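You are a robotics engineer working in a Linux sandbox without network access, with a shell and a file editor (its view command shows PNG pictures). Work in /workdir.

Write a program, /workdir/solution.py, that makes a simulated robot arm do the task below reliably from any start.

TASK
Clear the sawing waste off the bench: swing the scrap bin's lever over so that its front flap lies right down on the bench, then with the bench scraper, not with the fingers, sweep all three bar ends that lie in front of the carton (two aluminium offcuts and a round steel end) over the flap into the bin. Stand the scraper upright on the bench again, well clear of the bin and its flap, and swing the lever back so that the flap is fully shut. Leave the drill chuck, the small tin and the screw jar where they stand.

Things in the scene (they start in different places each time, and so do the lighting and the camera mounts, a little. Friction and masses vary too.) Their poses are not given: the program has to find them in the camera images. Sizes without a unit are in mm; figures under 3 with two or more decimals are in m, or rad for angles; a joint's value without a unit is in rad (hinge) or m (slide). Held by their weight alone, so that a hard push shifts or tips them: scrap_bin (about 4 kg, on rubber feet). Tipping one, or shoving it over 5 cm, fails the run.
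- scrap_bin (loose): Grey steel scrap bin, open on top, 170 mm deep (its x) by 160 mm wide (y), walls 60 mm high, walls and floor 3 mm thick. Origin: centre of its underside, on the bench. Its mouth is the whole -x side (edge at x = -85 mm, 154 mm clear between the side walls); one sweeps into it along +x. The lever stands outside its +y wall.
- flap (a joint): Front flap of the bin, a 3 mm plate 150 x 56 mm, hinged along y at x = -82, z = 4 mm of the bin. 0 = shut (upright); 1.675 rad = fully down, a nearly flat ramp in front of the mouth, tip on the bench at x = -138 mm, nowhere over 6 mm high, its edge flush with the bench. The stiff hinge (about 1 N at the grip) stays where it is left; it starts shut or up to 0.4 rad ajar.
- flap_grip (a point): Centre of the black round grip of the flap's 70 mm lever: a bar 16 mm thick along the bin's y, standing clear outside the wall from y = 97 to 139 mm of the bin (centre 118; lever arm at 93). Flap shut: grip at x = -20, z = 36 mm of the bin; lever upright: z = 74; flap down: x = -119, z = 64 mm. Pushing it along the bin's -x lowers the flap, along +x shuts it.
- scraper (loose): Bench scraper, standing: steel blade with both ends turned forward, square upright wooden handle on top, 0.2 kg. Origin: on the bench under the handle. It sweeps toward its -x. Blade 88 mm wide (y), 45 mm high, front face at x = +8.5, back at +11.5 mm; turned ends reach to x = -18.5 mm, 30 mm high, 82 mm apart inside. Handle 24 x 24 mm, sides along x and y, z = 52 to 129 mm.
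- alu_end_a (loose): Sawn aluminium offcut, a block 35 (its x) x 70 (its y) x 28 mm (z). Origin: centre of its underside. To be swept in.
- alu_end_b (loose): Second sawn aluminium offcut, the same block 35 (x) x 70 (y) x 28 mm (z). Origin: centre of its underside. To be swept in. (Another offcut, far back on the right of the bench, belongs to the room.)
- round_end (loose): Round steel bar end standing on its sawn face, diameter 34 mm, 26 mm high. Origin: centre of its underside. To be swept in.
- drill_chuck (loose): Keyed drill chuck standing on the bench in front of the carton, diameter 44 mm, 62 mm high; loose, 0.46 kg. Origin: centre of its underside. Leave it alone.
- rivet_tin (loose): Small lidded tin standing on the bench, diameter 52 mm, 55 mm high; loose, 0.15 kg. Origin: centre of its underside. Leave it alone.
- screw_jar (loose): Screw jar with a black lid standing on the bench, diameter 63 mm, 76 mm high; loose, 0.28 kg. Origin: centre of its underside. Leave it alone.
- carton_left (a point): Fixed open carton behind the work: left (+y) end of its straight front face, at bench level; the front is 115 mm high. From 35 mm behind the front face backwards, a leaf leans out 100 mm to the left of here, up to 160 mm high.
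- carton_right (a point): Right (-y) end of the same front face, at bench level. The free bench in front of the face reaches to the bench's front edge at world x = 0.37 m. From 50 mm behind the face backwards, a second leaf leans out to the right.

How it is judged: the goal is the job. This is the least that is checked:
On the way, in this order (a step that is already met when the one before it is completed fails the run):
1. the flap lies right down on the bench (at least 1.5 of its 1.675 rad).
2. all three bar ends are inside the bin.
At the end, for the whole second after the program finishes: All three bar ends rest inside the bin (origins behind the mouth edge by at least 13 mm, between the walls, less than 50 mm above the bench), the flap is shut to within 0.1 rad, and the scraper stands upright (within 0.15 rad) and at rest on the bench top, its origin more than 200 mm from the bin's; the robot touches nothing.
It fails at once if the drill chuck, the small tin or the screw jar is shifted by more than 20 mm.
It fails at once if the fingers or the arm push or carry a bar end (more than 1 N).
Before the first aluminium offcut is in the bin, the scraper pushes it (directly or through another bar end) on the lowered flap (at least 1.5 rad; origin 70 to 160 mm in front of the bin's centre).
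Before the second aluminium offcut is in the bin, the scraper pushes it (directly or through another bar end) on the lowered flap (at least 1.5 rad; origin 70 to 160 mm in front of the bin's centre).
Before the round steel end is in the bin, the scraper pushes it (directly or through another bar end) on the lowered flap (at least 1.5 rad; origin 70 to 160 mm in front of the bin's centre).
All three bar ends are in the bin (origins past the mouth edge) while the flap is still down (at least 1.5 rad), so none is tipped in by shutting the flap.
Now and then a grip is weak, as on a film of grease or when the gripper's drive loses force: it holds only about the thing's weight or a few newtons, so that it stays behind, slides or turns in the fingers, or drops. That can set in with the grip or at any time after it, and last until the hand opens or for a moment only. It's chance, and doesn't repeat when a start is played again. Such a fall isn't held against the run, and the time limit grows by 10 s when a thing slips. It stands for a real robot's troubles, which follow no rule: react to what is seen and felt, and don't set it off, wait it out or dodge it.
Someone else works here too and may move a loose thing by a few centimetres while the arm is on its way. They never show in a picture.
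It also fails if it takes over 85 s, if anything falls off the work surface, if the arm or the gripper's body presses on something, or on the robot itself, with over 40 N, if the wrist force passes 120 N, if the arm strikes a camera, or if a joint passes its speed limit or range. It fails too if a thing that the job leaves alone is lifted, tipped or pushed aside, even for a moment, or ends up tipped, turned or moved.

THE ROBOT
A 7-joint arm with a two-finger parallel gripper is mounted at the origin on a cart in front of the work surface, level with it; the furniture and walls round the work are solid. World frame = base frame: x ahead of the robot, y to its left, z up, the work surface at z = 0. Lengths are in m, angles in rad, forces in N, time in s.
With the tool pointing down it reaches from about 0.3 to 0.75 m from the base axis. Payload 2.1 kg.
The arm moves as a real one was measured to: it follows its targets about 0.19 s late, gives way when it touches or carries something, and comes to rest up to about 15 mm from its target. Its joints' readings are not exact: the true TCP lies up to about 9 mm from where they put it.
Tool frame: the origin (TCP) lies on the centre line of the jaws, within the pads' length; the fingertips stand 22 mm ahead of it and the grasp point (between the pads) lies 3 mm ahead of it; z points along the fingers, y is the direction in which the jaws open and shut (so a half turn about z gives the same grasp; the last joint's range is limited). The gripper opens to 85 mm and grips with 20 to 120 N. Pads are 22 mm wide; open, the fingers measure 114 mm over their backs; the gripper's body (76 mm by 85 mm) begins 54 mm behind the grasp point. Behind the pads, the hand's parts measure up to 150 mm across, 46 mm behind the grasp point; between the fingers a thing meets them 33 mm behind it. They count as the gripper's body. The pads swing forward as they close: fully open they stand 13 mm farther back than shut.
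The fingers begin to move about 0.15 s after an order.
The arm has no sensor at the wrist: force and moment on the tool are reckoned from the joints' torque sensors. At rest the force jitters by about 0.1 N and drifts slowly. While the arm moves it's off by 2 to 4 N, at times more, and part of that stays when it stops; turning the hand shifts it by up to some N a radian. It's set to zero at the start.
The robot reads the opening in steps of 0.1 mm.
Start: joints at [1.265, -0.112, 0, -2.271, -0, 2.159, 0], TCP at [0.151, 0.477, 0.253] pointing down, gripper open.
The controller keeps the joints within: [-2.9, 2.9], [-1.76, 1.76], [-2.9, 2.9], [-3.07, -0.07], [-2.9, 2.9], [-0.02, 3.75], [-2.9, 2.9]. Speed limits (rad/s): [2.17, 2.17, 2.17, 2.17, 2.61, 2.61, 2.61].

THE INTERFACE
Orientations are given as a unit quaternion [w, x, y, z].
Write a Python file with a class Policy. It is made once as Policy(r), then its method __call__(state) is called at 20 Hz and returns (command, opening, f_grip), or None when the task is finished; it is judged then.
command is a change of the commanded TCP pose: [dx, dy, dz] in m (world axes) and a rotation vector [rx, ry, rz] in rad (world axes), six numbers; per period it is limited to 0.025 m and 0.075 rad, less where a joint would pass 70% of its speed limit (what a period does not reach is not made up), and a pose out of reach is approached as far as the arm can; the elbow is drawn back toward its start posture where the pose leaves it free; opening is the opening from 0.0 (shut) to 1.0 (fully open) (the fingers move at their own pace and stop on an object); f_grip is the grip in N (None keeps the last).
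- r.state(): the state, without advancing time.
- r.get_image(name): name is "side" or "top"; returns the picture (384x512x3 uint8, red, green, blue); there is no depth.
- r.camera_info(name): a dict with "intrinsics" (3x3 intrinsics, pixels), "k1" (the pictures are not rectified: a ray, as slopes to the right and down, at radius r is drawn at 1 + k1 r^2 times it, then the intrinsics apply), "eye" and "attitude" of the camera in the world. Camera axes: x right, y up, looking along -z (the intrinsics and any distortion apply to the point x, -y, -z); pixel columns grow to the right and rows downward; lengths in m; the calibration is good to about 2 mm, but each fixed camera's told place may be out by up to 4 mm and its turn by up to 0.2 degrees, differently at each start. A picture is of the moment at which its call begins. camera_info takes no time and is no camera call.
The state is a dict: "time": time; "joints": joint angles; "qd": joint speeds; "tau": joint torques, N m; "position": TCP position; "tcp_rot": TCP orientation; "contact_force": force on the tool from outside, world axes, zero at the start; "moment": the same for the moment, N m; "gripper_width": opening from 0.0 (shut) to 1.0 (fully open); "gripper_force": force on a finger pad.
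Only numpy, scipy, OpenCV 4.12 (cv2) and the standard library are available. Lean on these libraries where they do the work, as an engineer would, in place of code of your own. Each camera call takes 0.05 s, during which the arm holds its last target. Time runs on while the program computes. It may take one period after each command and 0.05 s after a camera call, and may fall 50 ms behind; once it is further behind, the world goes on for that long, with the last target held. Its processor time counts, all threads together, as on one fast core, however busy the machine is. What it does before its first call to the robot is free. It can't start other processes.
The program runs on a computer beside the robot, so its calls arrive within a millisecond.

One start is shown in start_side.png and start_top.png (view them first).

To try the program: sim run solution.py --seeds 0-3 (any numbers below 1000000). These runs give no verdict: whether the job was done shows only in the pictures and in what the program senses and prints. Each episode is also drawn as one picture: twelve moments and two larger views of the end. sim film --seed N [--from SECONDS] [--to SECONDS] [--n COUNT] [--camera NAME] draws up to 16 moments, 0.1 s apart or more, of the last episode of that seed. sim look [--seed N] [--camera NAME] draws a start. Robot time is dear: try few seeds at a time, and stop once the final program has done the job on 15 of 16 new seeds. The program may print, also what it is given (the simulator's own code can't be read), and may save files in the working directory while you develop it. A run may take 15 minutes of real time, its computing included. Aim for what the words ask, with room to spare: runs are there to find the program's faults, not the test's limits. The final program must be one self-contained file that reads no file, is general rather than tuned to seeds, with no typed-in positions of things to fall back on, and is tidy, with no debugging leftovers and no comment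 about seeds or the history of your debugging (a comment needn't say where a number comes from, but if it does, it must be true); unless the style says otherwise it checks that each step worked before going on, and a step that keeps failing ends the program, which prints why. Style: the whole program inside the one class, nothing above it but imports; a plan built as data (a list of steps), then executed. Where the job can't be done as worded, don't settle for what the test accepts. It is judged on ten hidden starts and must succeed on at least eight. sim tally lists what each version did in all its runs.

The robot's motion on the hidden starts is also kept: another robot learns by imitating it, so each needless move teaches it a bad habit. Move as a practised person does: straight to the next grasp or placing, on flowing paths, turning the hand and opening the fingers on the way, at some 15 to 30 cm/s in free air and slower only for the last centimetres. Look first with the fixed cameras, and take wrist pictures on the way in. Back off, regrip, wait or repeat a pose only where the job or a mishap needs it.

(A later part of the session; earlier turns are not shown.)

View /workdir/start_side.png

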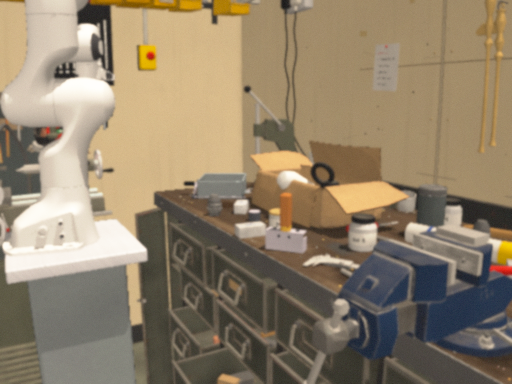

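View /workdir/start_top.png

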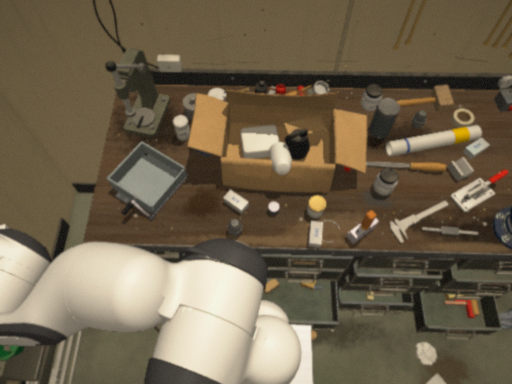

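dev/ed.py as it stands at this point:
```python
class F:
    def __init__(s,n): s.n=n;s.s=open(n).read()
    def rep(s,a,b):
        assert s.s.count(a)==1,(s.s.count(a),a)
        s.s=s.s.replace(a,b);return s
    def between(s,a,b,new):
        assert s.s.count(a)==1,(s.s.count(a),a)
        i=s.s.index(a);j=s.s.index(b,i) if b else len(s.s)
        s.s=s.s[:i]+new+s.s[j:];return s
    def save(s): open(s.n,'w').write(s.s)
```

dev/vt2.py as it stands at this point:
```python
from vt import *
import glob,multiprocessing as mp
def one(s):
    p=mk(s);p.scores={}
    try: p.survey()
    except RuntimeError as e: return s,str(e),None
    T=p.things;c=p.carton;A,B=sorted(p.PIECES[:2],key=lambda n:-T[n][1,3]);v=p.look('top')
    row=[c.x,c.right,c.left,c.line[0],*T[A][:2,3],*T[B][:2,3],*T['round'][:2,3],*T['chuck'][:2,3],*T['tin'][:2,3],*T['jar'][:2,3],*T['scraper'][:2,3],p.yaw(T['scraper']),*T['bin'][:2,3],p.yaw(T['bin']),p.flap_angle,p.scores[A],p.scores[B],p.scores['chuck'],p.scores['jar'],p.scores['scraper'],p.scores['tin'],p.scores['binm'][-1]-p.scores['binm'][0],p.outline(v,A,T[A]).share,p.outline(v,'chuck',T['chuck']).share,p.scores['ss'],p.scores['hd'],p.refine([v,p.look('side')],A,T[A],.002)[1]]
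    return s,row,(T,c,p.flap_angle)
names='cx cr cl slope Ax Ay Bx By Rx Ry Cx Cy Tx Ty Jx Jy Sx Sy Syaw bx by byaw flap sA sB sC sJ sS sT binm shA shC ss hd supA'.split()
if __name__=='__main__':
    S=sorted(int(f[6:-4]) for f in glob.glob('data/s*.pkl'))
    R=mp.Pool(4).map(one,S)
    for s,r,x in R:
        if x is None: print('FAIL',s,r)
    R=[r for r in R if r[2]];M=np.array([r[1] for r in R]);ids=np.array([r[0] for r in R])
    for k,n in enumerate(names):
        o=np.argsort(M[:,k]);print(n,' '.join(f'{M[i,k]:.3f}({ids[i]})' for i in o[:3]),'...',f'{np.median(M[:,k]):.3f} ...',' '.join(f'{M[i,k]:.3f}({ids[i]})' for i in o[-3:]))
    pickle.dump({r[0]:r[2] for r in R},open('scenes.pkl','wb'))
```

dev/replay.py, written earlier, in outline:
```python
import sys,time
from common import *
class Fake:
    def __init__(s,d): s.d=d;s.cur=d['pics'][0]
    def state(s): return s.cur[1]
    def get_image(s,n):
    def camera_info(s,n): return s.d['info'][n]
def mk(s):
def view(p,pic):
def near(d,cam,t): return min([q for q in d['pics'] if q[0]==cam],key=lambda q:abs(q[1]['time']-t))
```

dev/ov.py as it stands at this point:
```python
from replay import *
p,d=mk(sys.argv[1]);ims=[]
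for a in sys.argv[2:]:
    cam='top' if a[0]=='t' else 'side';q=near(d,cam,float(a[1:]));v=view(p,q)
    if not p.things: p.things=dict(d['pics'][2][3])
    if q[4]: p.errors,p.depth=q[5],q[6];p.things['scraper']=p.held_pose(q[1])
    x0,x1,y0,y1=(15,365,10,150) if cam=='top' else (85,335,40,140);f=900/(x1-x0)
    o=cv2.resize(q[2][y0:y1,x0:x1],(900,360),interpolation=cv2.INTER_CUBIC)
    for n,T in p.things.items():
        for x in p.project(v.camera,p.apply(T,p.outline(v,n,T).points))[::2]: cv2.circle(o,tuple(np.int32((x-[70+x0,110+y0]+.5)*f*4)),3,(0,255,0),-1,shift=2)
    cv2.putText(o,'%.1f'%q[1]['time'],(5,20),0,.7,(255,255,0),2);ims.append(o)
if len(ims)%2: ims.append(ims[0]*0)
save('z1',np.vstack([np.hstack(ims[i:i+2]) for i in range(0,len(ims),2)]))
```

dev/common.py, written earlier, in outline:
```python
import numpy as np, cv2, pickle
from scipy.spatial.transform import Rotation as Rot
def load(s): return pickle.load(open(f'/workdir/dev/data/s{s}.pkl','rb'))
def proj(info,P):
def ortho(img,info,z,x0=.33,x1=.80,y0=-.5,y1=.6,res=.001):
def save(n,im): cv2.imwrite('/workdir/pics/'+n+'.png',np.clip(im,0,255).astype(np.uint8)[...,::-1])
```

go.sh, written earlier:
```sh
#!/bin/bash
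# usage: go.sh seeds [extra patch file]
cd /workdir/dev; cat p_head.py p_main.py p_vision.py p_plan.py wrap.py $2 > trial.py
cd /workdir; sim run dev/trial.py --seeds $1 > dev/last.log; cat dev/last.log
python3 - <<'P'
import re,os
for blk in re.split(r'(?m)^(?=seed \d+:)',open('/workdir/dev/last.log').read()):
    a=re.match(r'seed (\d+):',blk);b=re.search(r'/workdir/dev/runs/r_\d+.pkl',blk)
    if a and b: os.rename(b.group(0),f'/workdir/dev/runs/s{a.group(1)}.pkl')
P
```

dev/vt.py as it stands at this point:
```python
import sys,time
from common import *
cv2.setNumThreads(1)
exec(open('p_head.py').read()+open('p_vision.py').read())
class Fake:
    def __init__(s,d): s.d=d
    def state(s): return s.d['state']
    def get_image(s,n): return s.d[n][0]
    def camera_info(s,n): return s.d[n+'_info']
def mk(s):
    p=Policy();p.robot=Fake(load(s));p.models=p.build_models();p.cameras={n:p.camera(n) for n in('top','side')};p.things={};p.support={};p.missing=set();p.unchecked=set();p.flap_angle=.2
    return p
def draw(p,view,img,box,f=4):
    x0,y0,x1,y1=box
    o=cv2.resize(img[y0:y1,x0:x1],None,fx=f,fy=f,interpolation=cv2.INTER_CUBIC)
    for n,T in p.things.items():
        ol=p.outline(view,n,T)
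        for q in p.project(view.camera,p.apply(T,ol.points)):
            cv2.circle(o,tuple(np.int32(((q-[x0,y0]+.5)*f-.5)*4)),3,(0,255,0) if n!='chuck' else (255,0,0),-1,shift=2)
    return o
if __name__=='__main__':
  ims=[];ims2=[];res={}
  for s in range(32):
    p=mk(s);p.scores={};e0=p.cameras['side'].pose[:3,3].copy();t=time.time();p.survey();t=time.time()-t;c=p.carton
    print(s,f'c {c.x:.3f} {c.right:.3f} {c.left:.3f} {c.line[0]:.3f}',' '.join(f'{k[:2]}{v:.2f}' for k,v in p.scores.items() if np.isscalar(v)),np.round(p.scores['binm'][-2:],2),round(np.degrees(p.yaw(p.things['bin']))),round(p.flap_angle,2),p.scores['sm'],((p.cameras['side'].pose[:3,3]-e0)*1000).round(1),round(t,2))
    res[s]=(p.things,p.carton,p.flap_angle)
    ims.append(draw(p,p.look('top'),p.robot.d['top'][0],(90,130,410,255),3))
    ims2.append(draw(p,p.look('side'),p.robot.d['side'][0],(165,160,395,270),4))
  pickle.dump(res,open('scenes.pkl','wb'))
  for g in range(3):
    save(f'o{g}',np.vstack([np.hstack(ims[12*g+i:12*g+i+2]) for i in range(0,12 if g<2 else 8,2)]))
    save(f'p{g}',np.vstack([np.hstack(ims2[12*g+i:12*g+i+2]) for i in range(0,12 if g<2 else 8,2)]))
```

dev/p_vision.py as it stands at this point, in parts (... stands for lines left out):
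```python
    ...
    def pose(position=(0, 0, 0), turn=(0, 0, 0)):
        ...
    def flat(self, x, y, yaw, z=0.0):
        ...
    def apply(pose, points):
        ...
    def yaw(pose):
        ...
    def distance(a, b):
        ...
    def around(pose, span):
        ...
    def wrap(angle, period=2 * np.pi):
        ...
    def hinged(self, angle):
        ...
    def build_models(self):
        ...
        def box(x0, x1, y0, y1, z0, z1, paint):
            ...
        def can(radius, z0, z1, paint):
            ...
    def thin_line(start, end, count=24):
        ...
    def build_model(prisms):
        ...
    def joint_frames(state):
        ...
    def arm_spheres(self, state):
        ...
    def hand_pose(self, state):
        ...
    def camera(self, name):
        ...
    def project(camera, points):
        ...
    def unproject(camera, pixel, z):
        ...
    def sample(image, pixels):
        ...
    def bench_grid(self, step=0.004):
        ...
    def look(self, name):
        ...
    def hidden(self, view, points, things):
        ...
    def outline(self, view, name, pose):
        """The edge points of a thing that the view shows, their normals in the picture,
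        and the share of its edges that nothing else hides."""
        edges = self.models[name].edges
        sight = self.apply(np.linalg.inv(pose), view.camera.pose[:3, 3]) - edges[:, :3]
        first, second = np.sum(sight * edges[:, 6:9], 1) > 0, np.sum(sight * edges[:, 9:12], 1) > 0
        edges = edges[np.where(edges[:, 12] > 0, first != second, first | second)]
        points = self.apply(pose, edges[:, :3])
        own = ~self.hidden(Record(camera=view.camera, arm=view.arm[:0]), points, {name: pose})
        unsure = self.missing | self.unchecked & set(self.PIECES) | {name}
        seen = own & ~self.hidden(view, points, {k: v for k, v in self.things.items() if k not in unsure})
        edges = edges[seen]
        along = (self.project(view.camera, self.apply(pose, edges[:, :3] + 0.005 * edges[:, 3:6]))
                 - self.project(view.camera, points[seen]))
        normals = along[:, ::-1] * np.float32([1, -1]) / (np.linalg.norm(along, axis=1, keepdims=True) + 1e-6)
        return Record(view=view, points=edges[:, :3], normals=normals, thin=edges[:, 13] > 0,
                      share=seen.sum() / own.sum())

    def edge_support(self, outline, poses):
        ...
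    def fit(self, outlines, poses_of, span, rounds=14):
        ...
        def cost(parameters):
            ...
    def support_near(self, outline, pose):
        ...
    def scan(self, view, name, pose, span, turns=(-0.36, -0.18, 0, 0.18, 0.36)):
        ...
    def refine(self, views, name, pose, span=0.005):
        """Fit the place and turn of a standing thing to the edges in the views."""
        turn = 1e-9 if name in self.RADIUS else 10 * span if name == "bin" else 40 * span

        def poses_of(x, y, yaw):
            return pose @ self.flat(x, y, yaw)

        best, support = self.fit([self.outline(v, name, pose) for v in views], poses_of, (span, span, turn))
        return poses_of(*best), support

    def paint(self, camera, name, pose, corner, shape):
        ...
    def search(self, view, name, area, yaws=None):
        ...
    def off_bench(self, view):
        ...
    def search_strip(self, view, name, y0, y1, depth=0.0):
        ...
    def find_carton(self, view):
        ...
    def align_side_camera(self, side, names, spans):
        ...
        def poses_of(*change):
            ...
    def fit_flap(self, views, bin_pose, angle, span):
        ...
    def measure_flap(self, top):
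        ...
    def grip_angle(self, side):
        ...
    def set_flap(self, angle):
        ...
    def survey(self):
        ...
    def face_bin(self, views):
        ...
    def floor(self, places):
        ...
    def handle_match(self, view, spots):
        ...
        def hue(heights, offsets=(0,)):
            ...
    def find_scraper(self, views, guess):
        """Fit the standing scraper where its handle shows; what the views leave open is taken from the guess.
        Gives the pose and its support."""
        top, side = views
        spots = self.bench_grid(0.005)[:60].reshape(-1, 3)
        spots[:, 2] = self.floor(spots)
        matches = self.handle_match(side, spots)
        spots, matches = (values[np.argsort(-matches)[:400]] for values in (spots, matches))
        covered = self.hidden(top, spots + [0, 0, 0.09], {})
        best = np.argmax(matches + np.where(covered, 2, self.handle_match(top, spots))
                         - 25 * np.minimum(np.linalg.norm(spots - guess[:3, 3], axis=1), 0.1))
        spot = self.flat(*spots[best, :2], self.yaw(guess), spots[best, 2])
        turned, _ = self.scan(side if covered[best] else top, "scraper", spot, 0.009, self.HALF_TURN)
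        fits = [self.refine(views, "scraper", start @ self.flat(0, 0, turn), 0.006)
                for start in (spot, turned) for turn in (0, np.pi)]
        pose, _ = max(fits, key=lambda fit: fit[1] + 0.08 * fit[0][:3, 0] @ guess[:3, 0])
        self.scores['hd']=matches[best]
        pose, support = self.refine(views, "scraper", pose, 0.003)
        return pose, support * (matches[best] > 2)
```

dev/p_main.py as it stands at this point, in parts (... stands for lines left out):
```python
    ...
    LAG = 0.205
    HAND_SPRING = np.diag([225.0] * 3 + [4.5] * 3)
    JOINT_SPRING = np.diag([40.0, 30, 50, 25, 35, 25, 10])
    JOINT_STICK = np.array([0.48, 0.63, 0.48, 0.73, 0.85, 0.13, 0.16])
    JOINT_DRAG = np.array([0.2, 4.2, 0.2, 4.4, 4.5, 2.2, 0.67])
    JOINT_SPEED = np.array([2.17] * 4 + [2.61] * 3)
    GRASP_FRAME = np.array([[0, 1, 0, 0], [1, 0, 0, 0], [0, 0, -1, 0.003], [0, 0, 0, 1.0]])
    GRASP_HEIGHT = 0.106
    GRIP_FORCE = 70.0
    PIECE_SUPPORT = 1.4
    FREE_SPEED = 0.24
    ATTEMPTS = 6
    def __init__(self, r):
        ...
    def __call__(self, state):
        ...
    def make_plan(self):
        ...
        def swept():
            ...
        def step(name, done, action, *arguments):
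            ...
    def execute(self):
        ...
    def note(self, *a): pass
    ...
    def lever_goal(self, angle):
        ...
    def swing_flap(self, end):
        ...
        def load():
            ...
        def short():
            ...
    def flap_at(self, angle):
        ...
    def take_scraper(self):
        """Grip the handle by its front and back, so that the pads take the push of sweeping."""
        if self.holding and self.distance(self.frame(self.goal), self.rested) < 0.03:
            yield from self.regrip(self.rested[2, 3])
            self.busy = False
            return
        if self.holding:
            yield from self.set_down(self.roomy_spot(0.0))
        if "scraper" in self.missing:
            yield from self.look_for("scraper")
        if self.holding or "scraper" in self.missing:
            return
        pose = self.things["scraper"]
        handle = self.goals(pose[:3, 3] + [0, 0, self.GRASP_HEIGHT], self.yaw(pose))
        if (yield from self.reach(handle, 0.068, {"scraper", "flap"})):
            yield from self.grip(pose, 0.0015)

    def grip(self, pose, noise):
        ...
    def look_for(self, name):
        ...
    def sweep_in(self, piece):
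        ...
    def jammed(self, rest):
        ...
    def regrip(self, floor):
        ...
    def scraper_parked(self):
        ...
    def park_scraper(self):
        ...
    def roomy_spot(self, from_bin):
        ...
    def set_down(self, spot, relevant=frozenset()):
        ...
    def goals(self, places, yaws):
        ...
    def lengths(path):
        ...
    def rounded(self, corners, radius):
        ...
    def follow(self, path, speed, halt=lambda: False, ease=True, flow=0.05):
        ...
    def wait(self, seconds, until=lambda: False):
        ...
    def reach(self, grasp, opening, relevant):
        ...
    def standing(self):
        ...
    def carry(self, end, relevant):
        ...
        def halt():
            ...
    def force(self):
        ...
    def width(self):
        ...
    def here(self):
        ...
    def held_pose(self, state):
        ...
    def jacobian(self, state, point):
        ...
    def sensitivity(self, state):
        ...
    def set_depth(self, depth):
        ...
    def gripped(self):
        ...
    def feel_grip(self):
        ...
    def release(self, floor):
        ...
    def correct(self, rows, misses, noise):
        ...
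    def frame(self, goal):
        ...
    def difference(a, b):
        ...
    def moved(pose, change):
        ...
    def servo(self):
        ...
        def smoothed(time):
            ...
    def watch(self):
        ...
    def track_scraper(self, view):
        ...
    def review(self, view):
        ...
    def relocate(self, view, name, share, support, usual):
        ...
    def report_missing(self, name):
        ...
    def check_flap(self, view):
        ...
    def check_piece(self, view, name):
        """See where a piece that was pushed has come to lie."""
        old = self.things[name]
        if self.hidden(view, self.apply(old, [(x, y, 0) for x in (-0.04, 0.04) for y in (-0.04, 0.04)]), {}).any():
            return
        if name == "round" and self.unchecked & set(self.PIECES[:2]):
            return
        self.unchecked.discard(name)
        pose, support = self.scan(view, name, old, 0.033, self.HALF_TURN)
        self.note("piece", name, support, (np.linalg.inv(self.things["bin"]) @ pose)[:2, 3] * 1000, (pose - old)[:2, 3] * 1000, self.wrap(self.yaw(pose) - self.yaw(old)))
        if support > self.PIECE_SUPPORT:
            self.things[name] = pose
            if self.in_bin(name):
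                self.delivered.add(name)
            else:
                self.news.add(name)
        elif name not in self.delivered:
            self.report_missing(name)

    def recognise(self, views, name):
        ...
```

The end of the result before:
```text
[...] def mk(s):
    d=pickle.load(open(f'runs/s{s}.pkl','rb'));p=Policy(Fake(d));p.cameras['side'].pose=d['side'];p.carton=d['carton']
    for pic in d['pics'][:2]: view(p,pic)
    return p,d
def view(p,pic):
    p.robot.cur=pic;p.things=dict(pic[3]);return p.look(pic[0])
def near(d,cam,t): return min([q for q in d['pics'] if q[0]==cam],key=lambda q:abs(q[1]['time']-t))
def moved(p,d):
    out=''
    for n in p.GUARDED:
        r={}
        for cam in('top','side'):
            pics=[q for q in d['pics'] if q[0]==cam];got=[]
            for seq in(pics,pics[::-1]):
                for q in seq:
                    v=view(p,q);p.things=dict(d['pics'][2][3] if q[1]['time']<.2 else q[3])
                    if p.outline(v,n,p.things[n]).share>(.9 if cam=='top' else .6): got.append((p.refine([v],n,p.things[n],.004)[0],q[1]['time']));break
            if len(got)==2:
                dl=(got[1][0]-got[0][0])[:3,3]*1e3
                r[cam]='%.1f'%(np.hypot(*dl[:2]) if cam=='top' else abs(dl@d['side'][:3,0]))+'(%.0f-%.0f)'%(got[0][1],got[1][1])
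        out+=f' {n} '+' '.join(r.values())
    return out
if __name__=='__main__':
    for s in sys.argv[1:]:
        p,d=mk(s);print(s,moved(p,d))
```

```bash
cd /workdir/dev && cat > c2.py <<'E'
from vt import *
a=pickle.load(open('scenes_old.pkl','rb'));b=pickle.load(open('scenes.pkl','rb'))
rows=[]
for s in (27,205,201,219,2,243):
    p=mk(s);p.scores={};p.survey();r=[]
    for cam in('top','side'):
        v=p.look(cam);c=np.int32(p.project(v.camera,p.things['scraper'][:3,3]+[0,0,.05]));box=(c[0]-28,c[1]-28,c[0]+28,c[1]+28)
        for src in(None,a,b):
            T=p.things;p.things={'scraper':src[s][0]['scraper']} if src else {}
            r.append(draw(p,v,p.robot.d[cam][0],box,4));p.things=T
    print(s,[round(p.refine([p.look('top'),p.look('side')],'scraper',x[s][0]['scraper'],.001)[1],2) for x in(a,b)],[round(p.yaw(x[s][0]['scraper']),2) for x in(a,b)])
    rows.append(np.hstack(r))
save('z1',np.vstack(rows))
E
python3 c2.py
```

View /workdir/pics/z1.png

```text
27 [np.float64(2.19), np.float64(2.29)] [np.float64(-2.58), np.float64(-2.1)]
205 [np.float64(1.88), np.float64(2.26)] [np.float64(-2.61), np.float64(-2.18)]
201 [np.float64(2.0), np.float64(2.15)] [np.float64(-2.6), np.float64(-2.21)]
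219 [np.float64(2.2), np.float64(2.09)] [np.float64(-2.2), np.float64(-2.4)]
2 [np.float64(2.32), np.float64(2.37)] [np.float64(-2.34), np.float64(-2.18)]
243 [np.float64(2.13), np.float64(2.16)] [np.float64(-2.32), np.float64(-2.2)]
```

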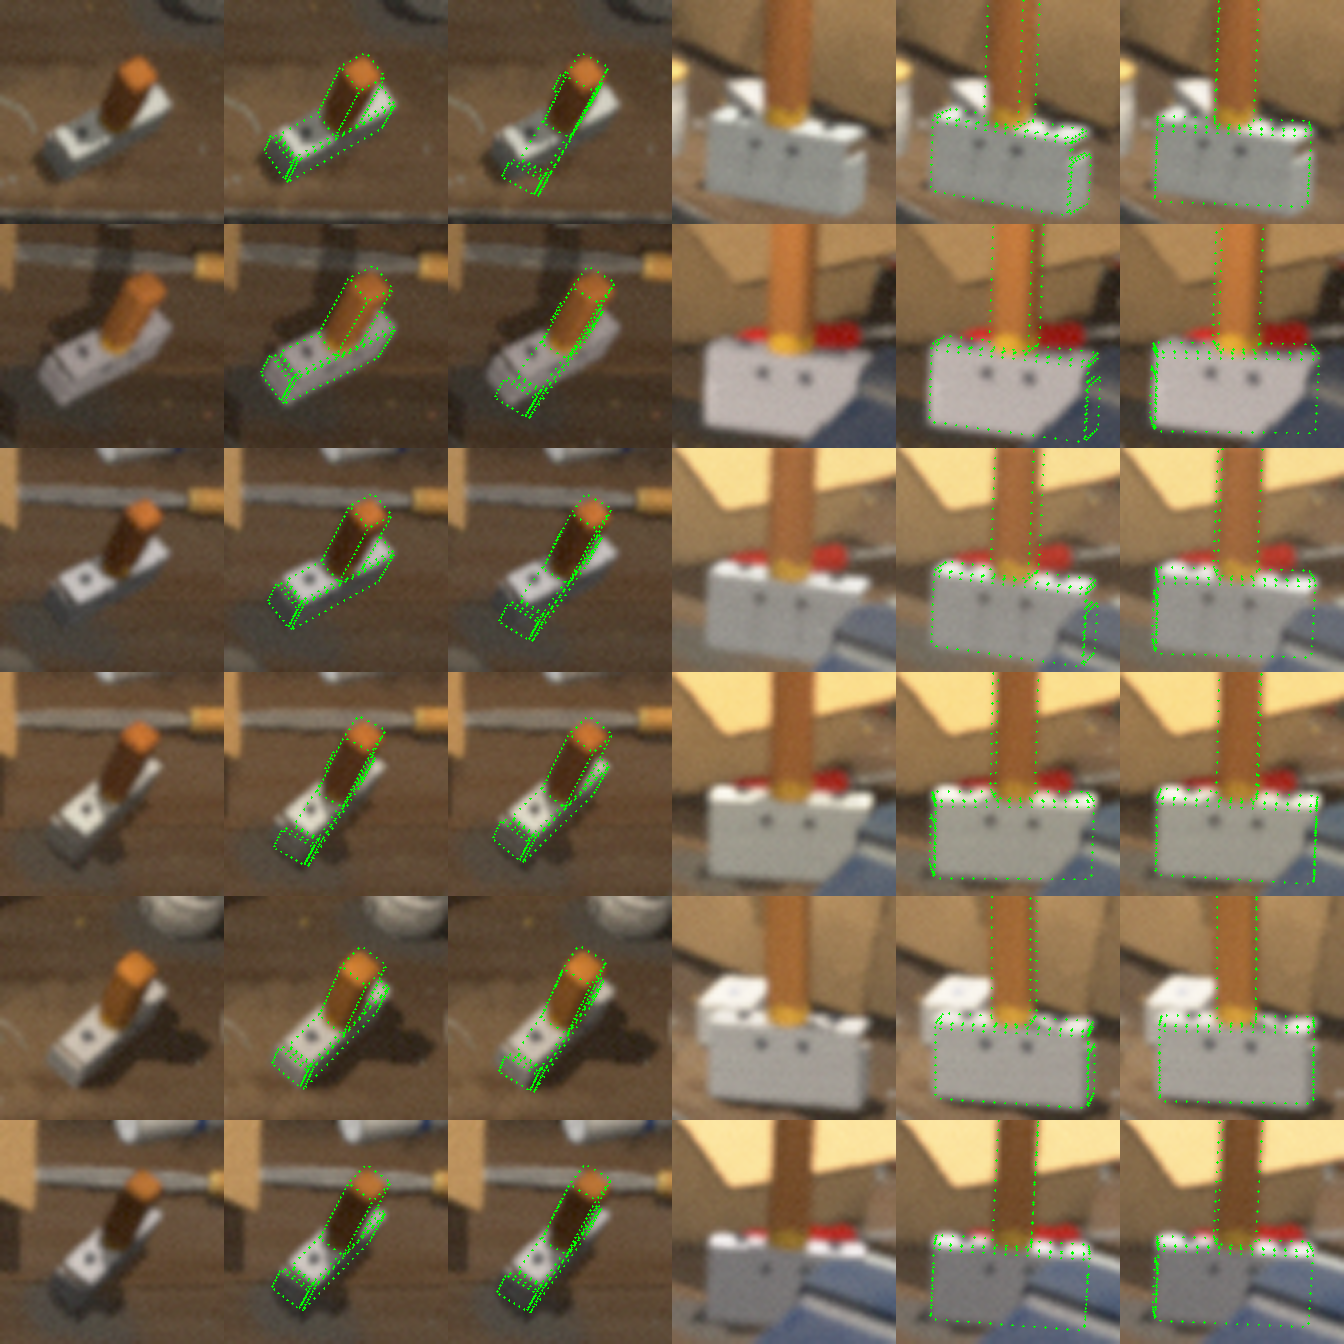

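```bash
cd /workdir/dev && python3 - <<'E'
from ed import F
F('p_vision.py').rep('''        edges = edges[seen]
        along = (self.project(view.camera, self.apply(pose, edges[:, :3] + 0.005 * edges[:, 3:6]))
                 - self.project(view.camera, points[seen]))
''','''        edges, pixels = edges[seen], self.project(view.camera, points[seen])
        if name == "scraper":  # seen edge on, the blade's edges would count many times over
            _, distinct = np.unique(np.round(pixels / 2), axis=0, return_index=True)
            edges, pixels = edges[distinct], pixels[distinct]
        along = self.project(view.camera, self.apply(pose, edges[:, :3] + 0.005 * edges[:, 3:6])) - pixels
''').save()
E
cat > c3.py <<'E'
from vt import *
import multiprocessing as mp
a=pickle.load(open('scenes_old.pkl','rb'))
def one(s):
    p=mk(s);p.scores={};p.survey();T=p.things['scraper'];top=p.look('top')
    _,R=p.search(top,'scraper',p.around(T,.006),p.yaw(T)+np.arange(-12,13)*.05)
    return s,p.yaw(T),np.degrees(p.wrap(p.yaw(T)-p.yaw(R))),np.degrees(p.wrap(p.yaw(a[s][0]['scraper'])-p.yaw(R))),p.scores['ss']
r=np.array(mp.Pool(4).map(one,list(a)));np.set_printoptions(suppress=True)
print(r[np.argsort(-np.abs(r[:,2]))[:10]].round(2),r[:,2:].std(0),r[:,4].min())
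E
OMP_NUM_THREADS=1 python3 c3.py
```

```text
[[205.    -2.24  25.78   4.52   2.04]
 [207.    -2.16  22.92  21.44   2.14]
 [  2.    -2.19  14.32   5.77   2.36]
 [234.    -2.2   14.32  14.96   2.53]
 [ 13.    -2.19  11.46  11.41   2.44]
 [228.    -2.26  11.46  17.94   1.91]
 [260.    -2.19  11.46  11.74   2.37]
 [ 11.    -2.21  11.46  13.04   2.03]
 [201.    -2.52   8.59   3.89   2.01]
 [100.    -2.21   8.59   8.62   2.07]] [5.18625223 5.33533097 0.23800469] 1.5613512992858887
```

```bash
cd /workdir/dev && python3 - <<'E'
from ed import F
F('p_vision.py').rep('''        edges, pixels = edges[seen], self.project(view.camera, points[seen])
        if name == "scraper":  # seen edge on, the blade's edges would count many times over
            _, distinct = np.unique(np.round(pixels / 2), axis=0, return_index=True)
            edges, pixels = edges[distinct], pixels[distinct]
''','''        edges, pixels = edges[seen], self.project(view.camera, points[seen])
''').rep('''        turned, _ = self.scan(side if covered[best] else top, "scraper", spot, 0.009, self.HALF_TURN)
        fits = [self.refine(views, "scraper", start @ self.flat(0, 0, turn), 0.006)
                for start in (spot, turned) for turn in (0, np.pi)]
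''','''        if not covered[best] and not spot[2, 3]:
            _, spot = self.search(top, "scraper", self.around(spot, 0.012), np.arange(0, np.pi, 0.1))
        fits = [self.refine(views, "scraper", spot @ self.flat(0, 0, turn), 0.006) for turn in (0, np.pi)]
''').rep('''        turn = 1e-9 if name in self.RADIUS else 10 * span if name == "bin" else 40 * span
''','''        turn = 1e-9 if name in self.RADIUS else 40 * span if name in self.PIECES else 10 * span
''').save()
E
OMP_NUM_THREADS=1 python3 c3.py;  OMP_NUM_THREADS=1 python3 vt2.py | grep -E "FAIL|^S|^ss|^hd"
cat > c4.py <<'E'
from replay import *
p,d=mk(7);p.scores={}
for t in (12.2,23.45,27.2,33.2):
    a,b=near(d,'top',t),near(d,'side',t);V=[view(p,a),view(p,b)]
    if t>20:p.things['scraper']=p.flat(.573,.37,-2.2)
    p.missing={'scraper'};t0=time.time();T,s=p.find_scraper(V,p.things['scraper']);print(t,T[:3,3].round(3),p.yaw(T),s,p.scores,p.outline(V[0],'scraper',T).share,time.time()-t0,p.things['scraper'][:3,3])
E
python3 c4.py
```

```text
[[ 11.    -2.18  11.46  11.48   2.14]
 [ 20.    -2.35   8.59  15.63   2.18]
 [210.    -2.45   8.59  10.43   1.95]
 [100.    -2.21   8.59   8.57   2.09]
 [ 31.    -1.17  -5.73  -5.75   2.3 ]
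 [207.    -2.42   5.73  19.15   2.14]
 [ 21.    -2.12   5.73   5.93   2.19]
 [  3.    -1.11  -5.73  -5.67   2.01]
 [200.    -2.16   5.73   5.69   2.39]
 [226.    -2.28   5.73  12.24   2.52]] [3.22454504 5.59905757 0.23785332] 1.6569005250930786
Sx 0.419(257) 0.419(229) 0.421(232) ... 0.551 ... 0.581(239) 0.581(31) 0.582(202)
Sy -0.411(256) -0.411(5) -0.410(100) ... -0.383 ... -0.302(0) -0.300(223) -0.300(14)
Syaw -2.615(205) -2.607(201) -2.590(27) ... -1.673 ... -0.553(1) -0.546(28) -0.543(255)
ss 1.657(215) 1.665(235) 1.702(239) ... 2.113 ... 2.691(211) 2.707(255) 2.817(232)
hd 3.730(255) 4.057(210) 4.095(7) ... 5.469 ... 6.636(257) 6.670(204) 6.785(14)
12.2 [ 0.569 -0.392  0.   ] -1.5529429307523592 1.7310144901275635 {'hd': np.float32(4.51673)} 0.0 0.09187793731689453 [ 0.56056151 -0.39609646  0.        ]
23.45 [0.58  0.372 0.003] -2.111029364513963 1.2351421780056424 {'hd': np.float32(5.5838485)} 0.0 0.07890462875366211 [0.573 0.37  0.   ]
27.2 [0.585 0.387 0.003] -2.2893413357550503 1.8904674053192139 {'hd': np.float32(5.811898)} 0.8857142857142857 0.10563063621520996 [0.573 0.37  0.   ]
33.2 [0.583 0.379 0.003] -2.1107769692841094 1.4950813010886863 {'hd': np.float32(5.666475)} 0.0 0.0723268985748291 [0.573 0.37  0.   ]
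```

```bash
cd /workdir/dev && python3 - <<'E'
from ed import F
F('p_main.py').rep('''            yield from self.grip(pose, 0.0015)''','''            yield from self.grip(pose, 0.0015 if self.rested is None else 0.005)''').rep('''        if name == "round" and self.unchecked & set(self.PIECES[:2]):
            return
''','''        if "scraper" in self.missing or self.distance(self.things["scraper"], old) < 0.09:
            return
        if name == "round" and self.unchecked & set(self.PIECES[:2]):
            return
''').save()
E
cat > f1.py <<'E'
FAULTS=[(lambda s:s.nsweep>=1 and s.busy and s.here()[1]>.1 and s.here()[2]<.012,None),
        (lambda s:len(s.delivered)>=1 and s.busy and s.here()[1]>-0.15 and s.here()[1]<-.1 and s.here()[2]<.012 and s.things['round'][1,3]>.2,None)]
E
cat f1.py fault.py > f.py; ./go.sh 10 f.py | grep -v -E "pkl|drawn"
```

```text
seed 10: ran (46.83 s, 1.32 s of it while the program computed)
  peaks (forces smoothed over 0.04 s; joint_speed as a share of its limit): {'wrist_N': 28.93, 'joint_speed': 0.45}
  printed:
    0.68 lower the flap
    5.78 lever 7.332 [ 1.443 -0.432 -0.255]
    6.33 take the scraper
    8.53 flap top 1.72
    10.53 closed 0.023 68.559 [ 0.07  -1.189 -2.274]
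    10.53 sweep in block_1
    10.53 plan 2.9 0.035 [87.  0.]
    12.72 reloc side block_1 0.827 1.547 1.526 True [50.281  8.835] -0.183
    12.78 sweep in block_1
    12.78 plan 32.0 0.035 [78.  1.]
    14.88 swept 0 True [ -63.305 -299.635   18.31 ] [0. 0. 0.]
    15.03 sweep in block_1
    15.03 plan 32.0 0.035 [78.  1.]
    17.65 FAULT on [0.513 0.102 0.006]
    20.70 swept 60 False [-3.245 -0.006 -0.205] [-0.294  0.005  0.017]
    20.85 sweep in round
    20.85 plan 1.8 0.017 [ 48. -33.]
    21.20 slid 0.022 -0.04
    21.30 take the scraper
    21.40 FAULT off
    21.70 lost [0.573 0.341 0.028]
    21.80 take the scraper
    22.50 find 1.468 [0.574 0.34  0.003] -2.219 0.0
    23.90 closed 0.024 66.902 [-0.9   -0.442 -2.007]
    23.90 sweep in round
    23.90 plan 1.8 0.017 [ 48. -33.]
    26.70 piece block_1 1.25 [38.708 22.987] [-29.188  25.848] -0.142
    26.70 missing block_1
    26.75 sweep in block_1
    27.65 find block_1 0.719 1.44 [0.588 0.366 0.003]
    27.65 sweep in round
    27.65 plan 1.8 0.017 [ 48. -33.]
    33.76 swept 60 False [-1.476 -1.876 -0.452] [ 1.237 -2.536 -0.426]
    33.96 sweep in block_2
    33.96 plan 7.3 0.035 [70.  4.]
    36.36 piece block_1 1.393 [39.303 25.833] [ 0.062 -0.457] -0.004
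    36.36 missing block_1
    36.41 sweep in block_1
    36.41 piece round 1.867 [-24.638  -3.691] [ 13.846 -20.035] 0.0
    37.16 find block_1 0.711 1.426 [0.466 0.256 0.003]
    37.16 sweep in block_1
    37.16 plan 5.6 0.018 [37. -9.]
    43.17 swept 60 False [-2.091  0.928 -0.   ] [-2.624 -0.689 -0.15 ]
    43.33 sweep in block_2
    43.33 plan 7.3 0.035 [70.  4.]
    45.33 piece block_1 0.915 [-24.904 -29.597] [24.55  6.97] -0.007
    45.33 missing block_1
    Giving up: could not sweep in block_1
1 run
```

```bash
cd /workdir/dev && python3 ov.py 10 t0 s0.1 s11.3 s12.6 s14.8 t26.7 t36.3 t45.3; python3 - <<'E'
import pickle
d=pickle.load(open('runs/s10.pkl','rb'))
for n in d['notes']:
    t=float(n.split()[0])
    if 'block_1' in n and t<15: print(n)
E
```

View /workdir/pics/z1.png

```text
0.68 rev side block_1 0.75 1.548 1.547
0.97 rev top block_1 1.0 3.114 3.077
1.27 rev side block_1 0.75 1.569 1.547
1.57 rev top block_1 1.0 3.058 3.077
1.88 rev side block_1 0.75 1.59 1.547
2.17 rev top block_1 1.0 3.056 3.077
2.48 rev side block_1 0.75 1.581 1.547
2.77 rev top block_1 1.0 3.039 3.077
3.08 rev side block_1 0.75 1.581 1.547
3.38 rev top block_1 1.0 3.057 3.077
3.67 rev side block_1 0.75 1.6 1.547
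6.42 rev side block_1 0.75 1.428 1.547
7.03 rev side block_1 0.75 1.434 1.547
7.62 rev side block_1 0.75 1.368 1.547
8.22 rev side block_1 0.75 1.141 1.547
8.22 reloc side block_1 1.141 1.547 1.313 False [-14.585 -54.555] -0.429
8.82 rev side block_1 0.75 1.42 1.547
9.12 rev top block_1 1.0 3.054 3.077
9.43 rev side block_1 0.75 1.462 1.547
10.53 sweep in block_1
10.93 rev side block_1 0.75 1.404 1.547
11.53 rev side block_1 0.75 1.376 1.547
11.82 rev top block_1 1.0 3.012 3.077
12.12 rev side block_1 0.75 1.087 1.547
12.12 reloc side block_1 1.087 1.547 1.473 False [56.028  3.242] 0.057
12.72 rev side block_1 0.59 0.827 1.547
12.72 reloc side block_1 0.827 1.547 1.526 True [50.281  8.835] -0.183
12.78 sweep in block_1
13.93 rev side block_1 0.8 0.733 1.547
13.93 reloc side block_1 0.733 1.547 1.144 False [-48.479  -3.148] 0.136
```

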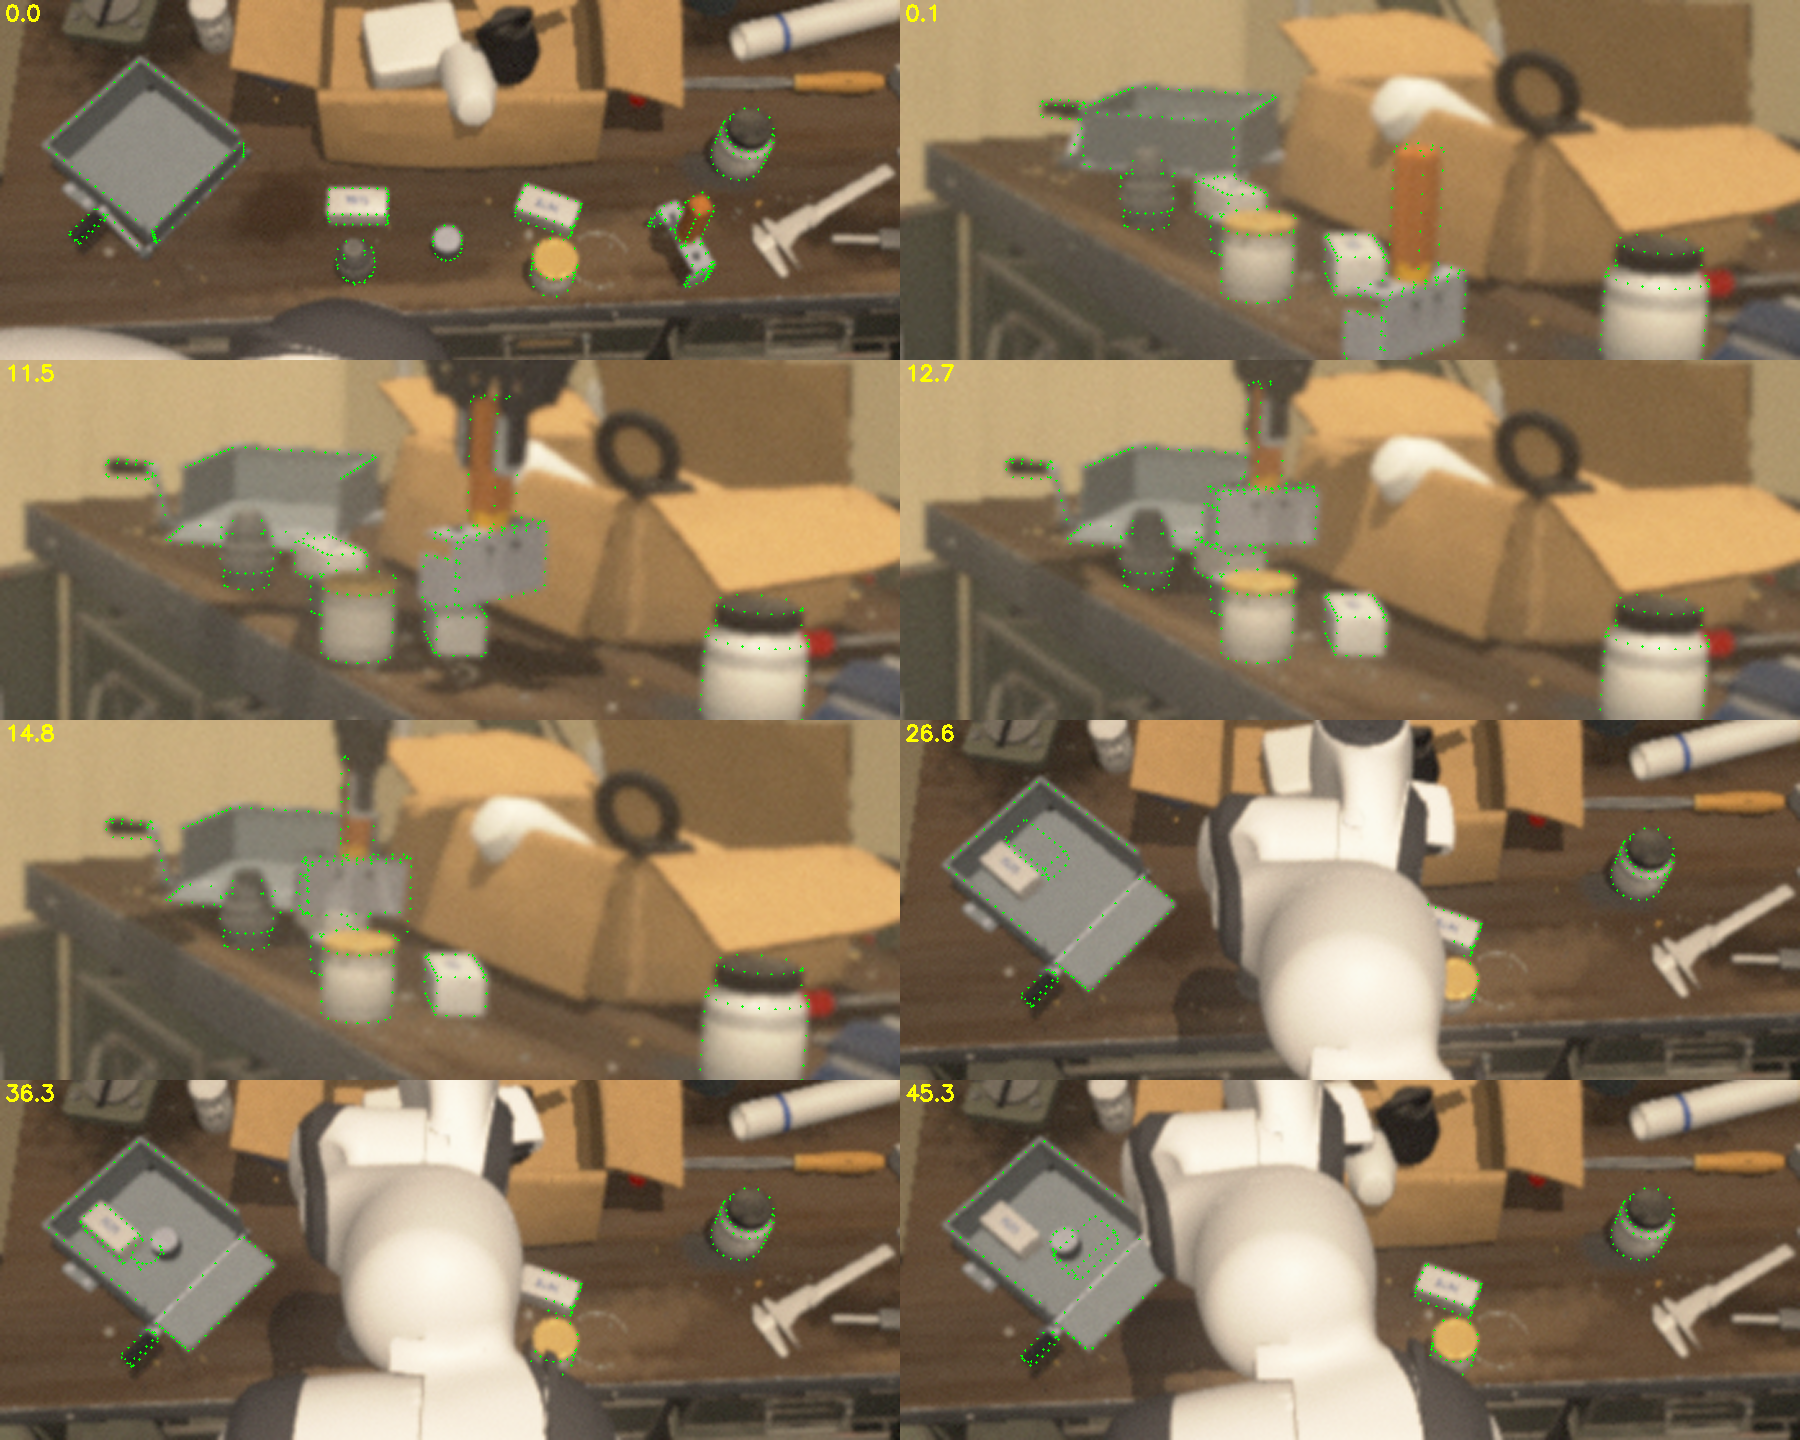

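```bash
cd /workdir/dev && python3 - <<'E'
import pickle,glob
from common import *
ims=[]
for f in sorted(glob.glob('runs/s*.pkl')):
    d=pickle.load(open(f,'rb'))
    print(f,[n for n in d['notes'] if n.split()[1]=='reloc' and 'True' in n and 'None' not in n], [n.split()[3] for n in d['notes'] if n.split()[1]=='piece'])
    ts=[float(n.split()[0]) for n in d['notes'] if n.split()[1]=='piece']
    for t in ts[:1]+ts[-1:]:
        q=min([q for q in d['pics'] if q[0]=='top'],key=lambda q:abs(q[1]['time']-t+.1))
        o=cv2.resize(q[2][15:115,15:125],None,fx=2.7,fy=2.7,interpolation=cv2.INTER_CUBIC);cv2.putText(o,f[6:-4],(5,20),0,.6,(255,255,0),2);ims.append(o)
while len(ims)%6: ims.append(ims[0]*0)
save('z1',np.vstack([np.hstack(ims[i:i+6]) for i in range(0,len(ims),6)]))
E
```

View /workdir/pics/z1.png

```text
runs/s0.pkl ['50.66 reloc top scraper 1.597 2.454 2.337 True [-4.735 -7.417] -0.022'] []
runs/s10.pkl ['12.72 reloc side block_1 0.827 1.547 1.526 True [50.281  8.835] -0.183'] ['1.25', '1.393', '1.867', '0.915']
runs/s100.pkl ['9.75 reloc side block_2 0.689 1.062 1.162 True [ -6.575 -34.677] 0.017', '12.60 reloc top block_2 0.598 1.677 1.736 True [ 6.326 34.603] -0.006', '53.61 reloc top jar 0.211 1.695 1.722 True [-15.801  39.161] -0.0', '56.76 reloc side scraper 1.644 2.43 2.407 True [19.806 -6.315] 0.033'] ['2.074', '1.943', '2.014', '1.911', '0.838', '1.94']
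runs/s101.pkl [] ['2.604', '2.326', '2.526', '2.156', '2.267', '2.135']
runs/s102.pkl ['6.42 reloc side block_2 1.409 2.514 2.346 True [-22.111   8.314] -0.009'] ['2.117', '2.023', '2.207', '2.059', '1.681', '2.153']
runs/s103.pkl ['6.77 reloc side block_2 1.716 2.888 2.455 True [  0.053 -18.212] -0.076', '11.77 reloc top block_2 2.431 3.737 3.145 True [-0.235  1.562] 0.024'] ['2.88', '2.741', '2.49', '2.698', '2.526', '2.302']
runs/s104.pkl [] ['2.066', '2.078', '1.984', '2.045', '1.57', '1.909']
runs/s105.pkl ['10.06 reloc top block_1 0.402 3.426 3.38 True [22.421 18.927] -0.004'] ['3.069', '2.899', '2.597', '2.911', '2.735', '2.331']
runs/s28.pkl [] ['1.456', '2.194', '2.469', '2.162', '2.194', '2.248']
runs/s29.pkl [] ['1.639', '1.804', '2.459', '1.641', '2.398', '1.658']
runs/s4.pkl [] ['2.665', '2.636', '2.44', '2.492', '1.796', '1.688']
runs/s5.pkl [] ['2.947', '2.942', '2.381', '2.98', '2.919', '1.924']
runs/s6.pkl [] []
runs/s7.pkl [] ['1.426']
runs/s8.pkl ['8.48 reloc top block_1 0.997 3.449 3.41 True [ 9.668 12.889] -0.01'] ['2.778', '2.914', '2.84', '2.842', '2.814', '2.619']
```

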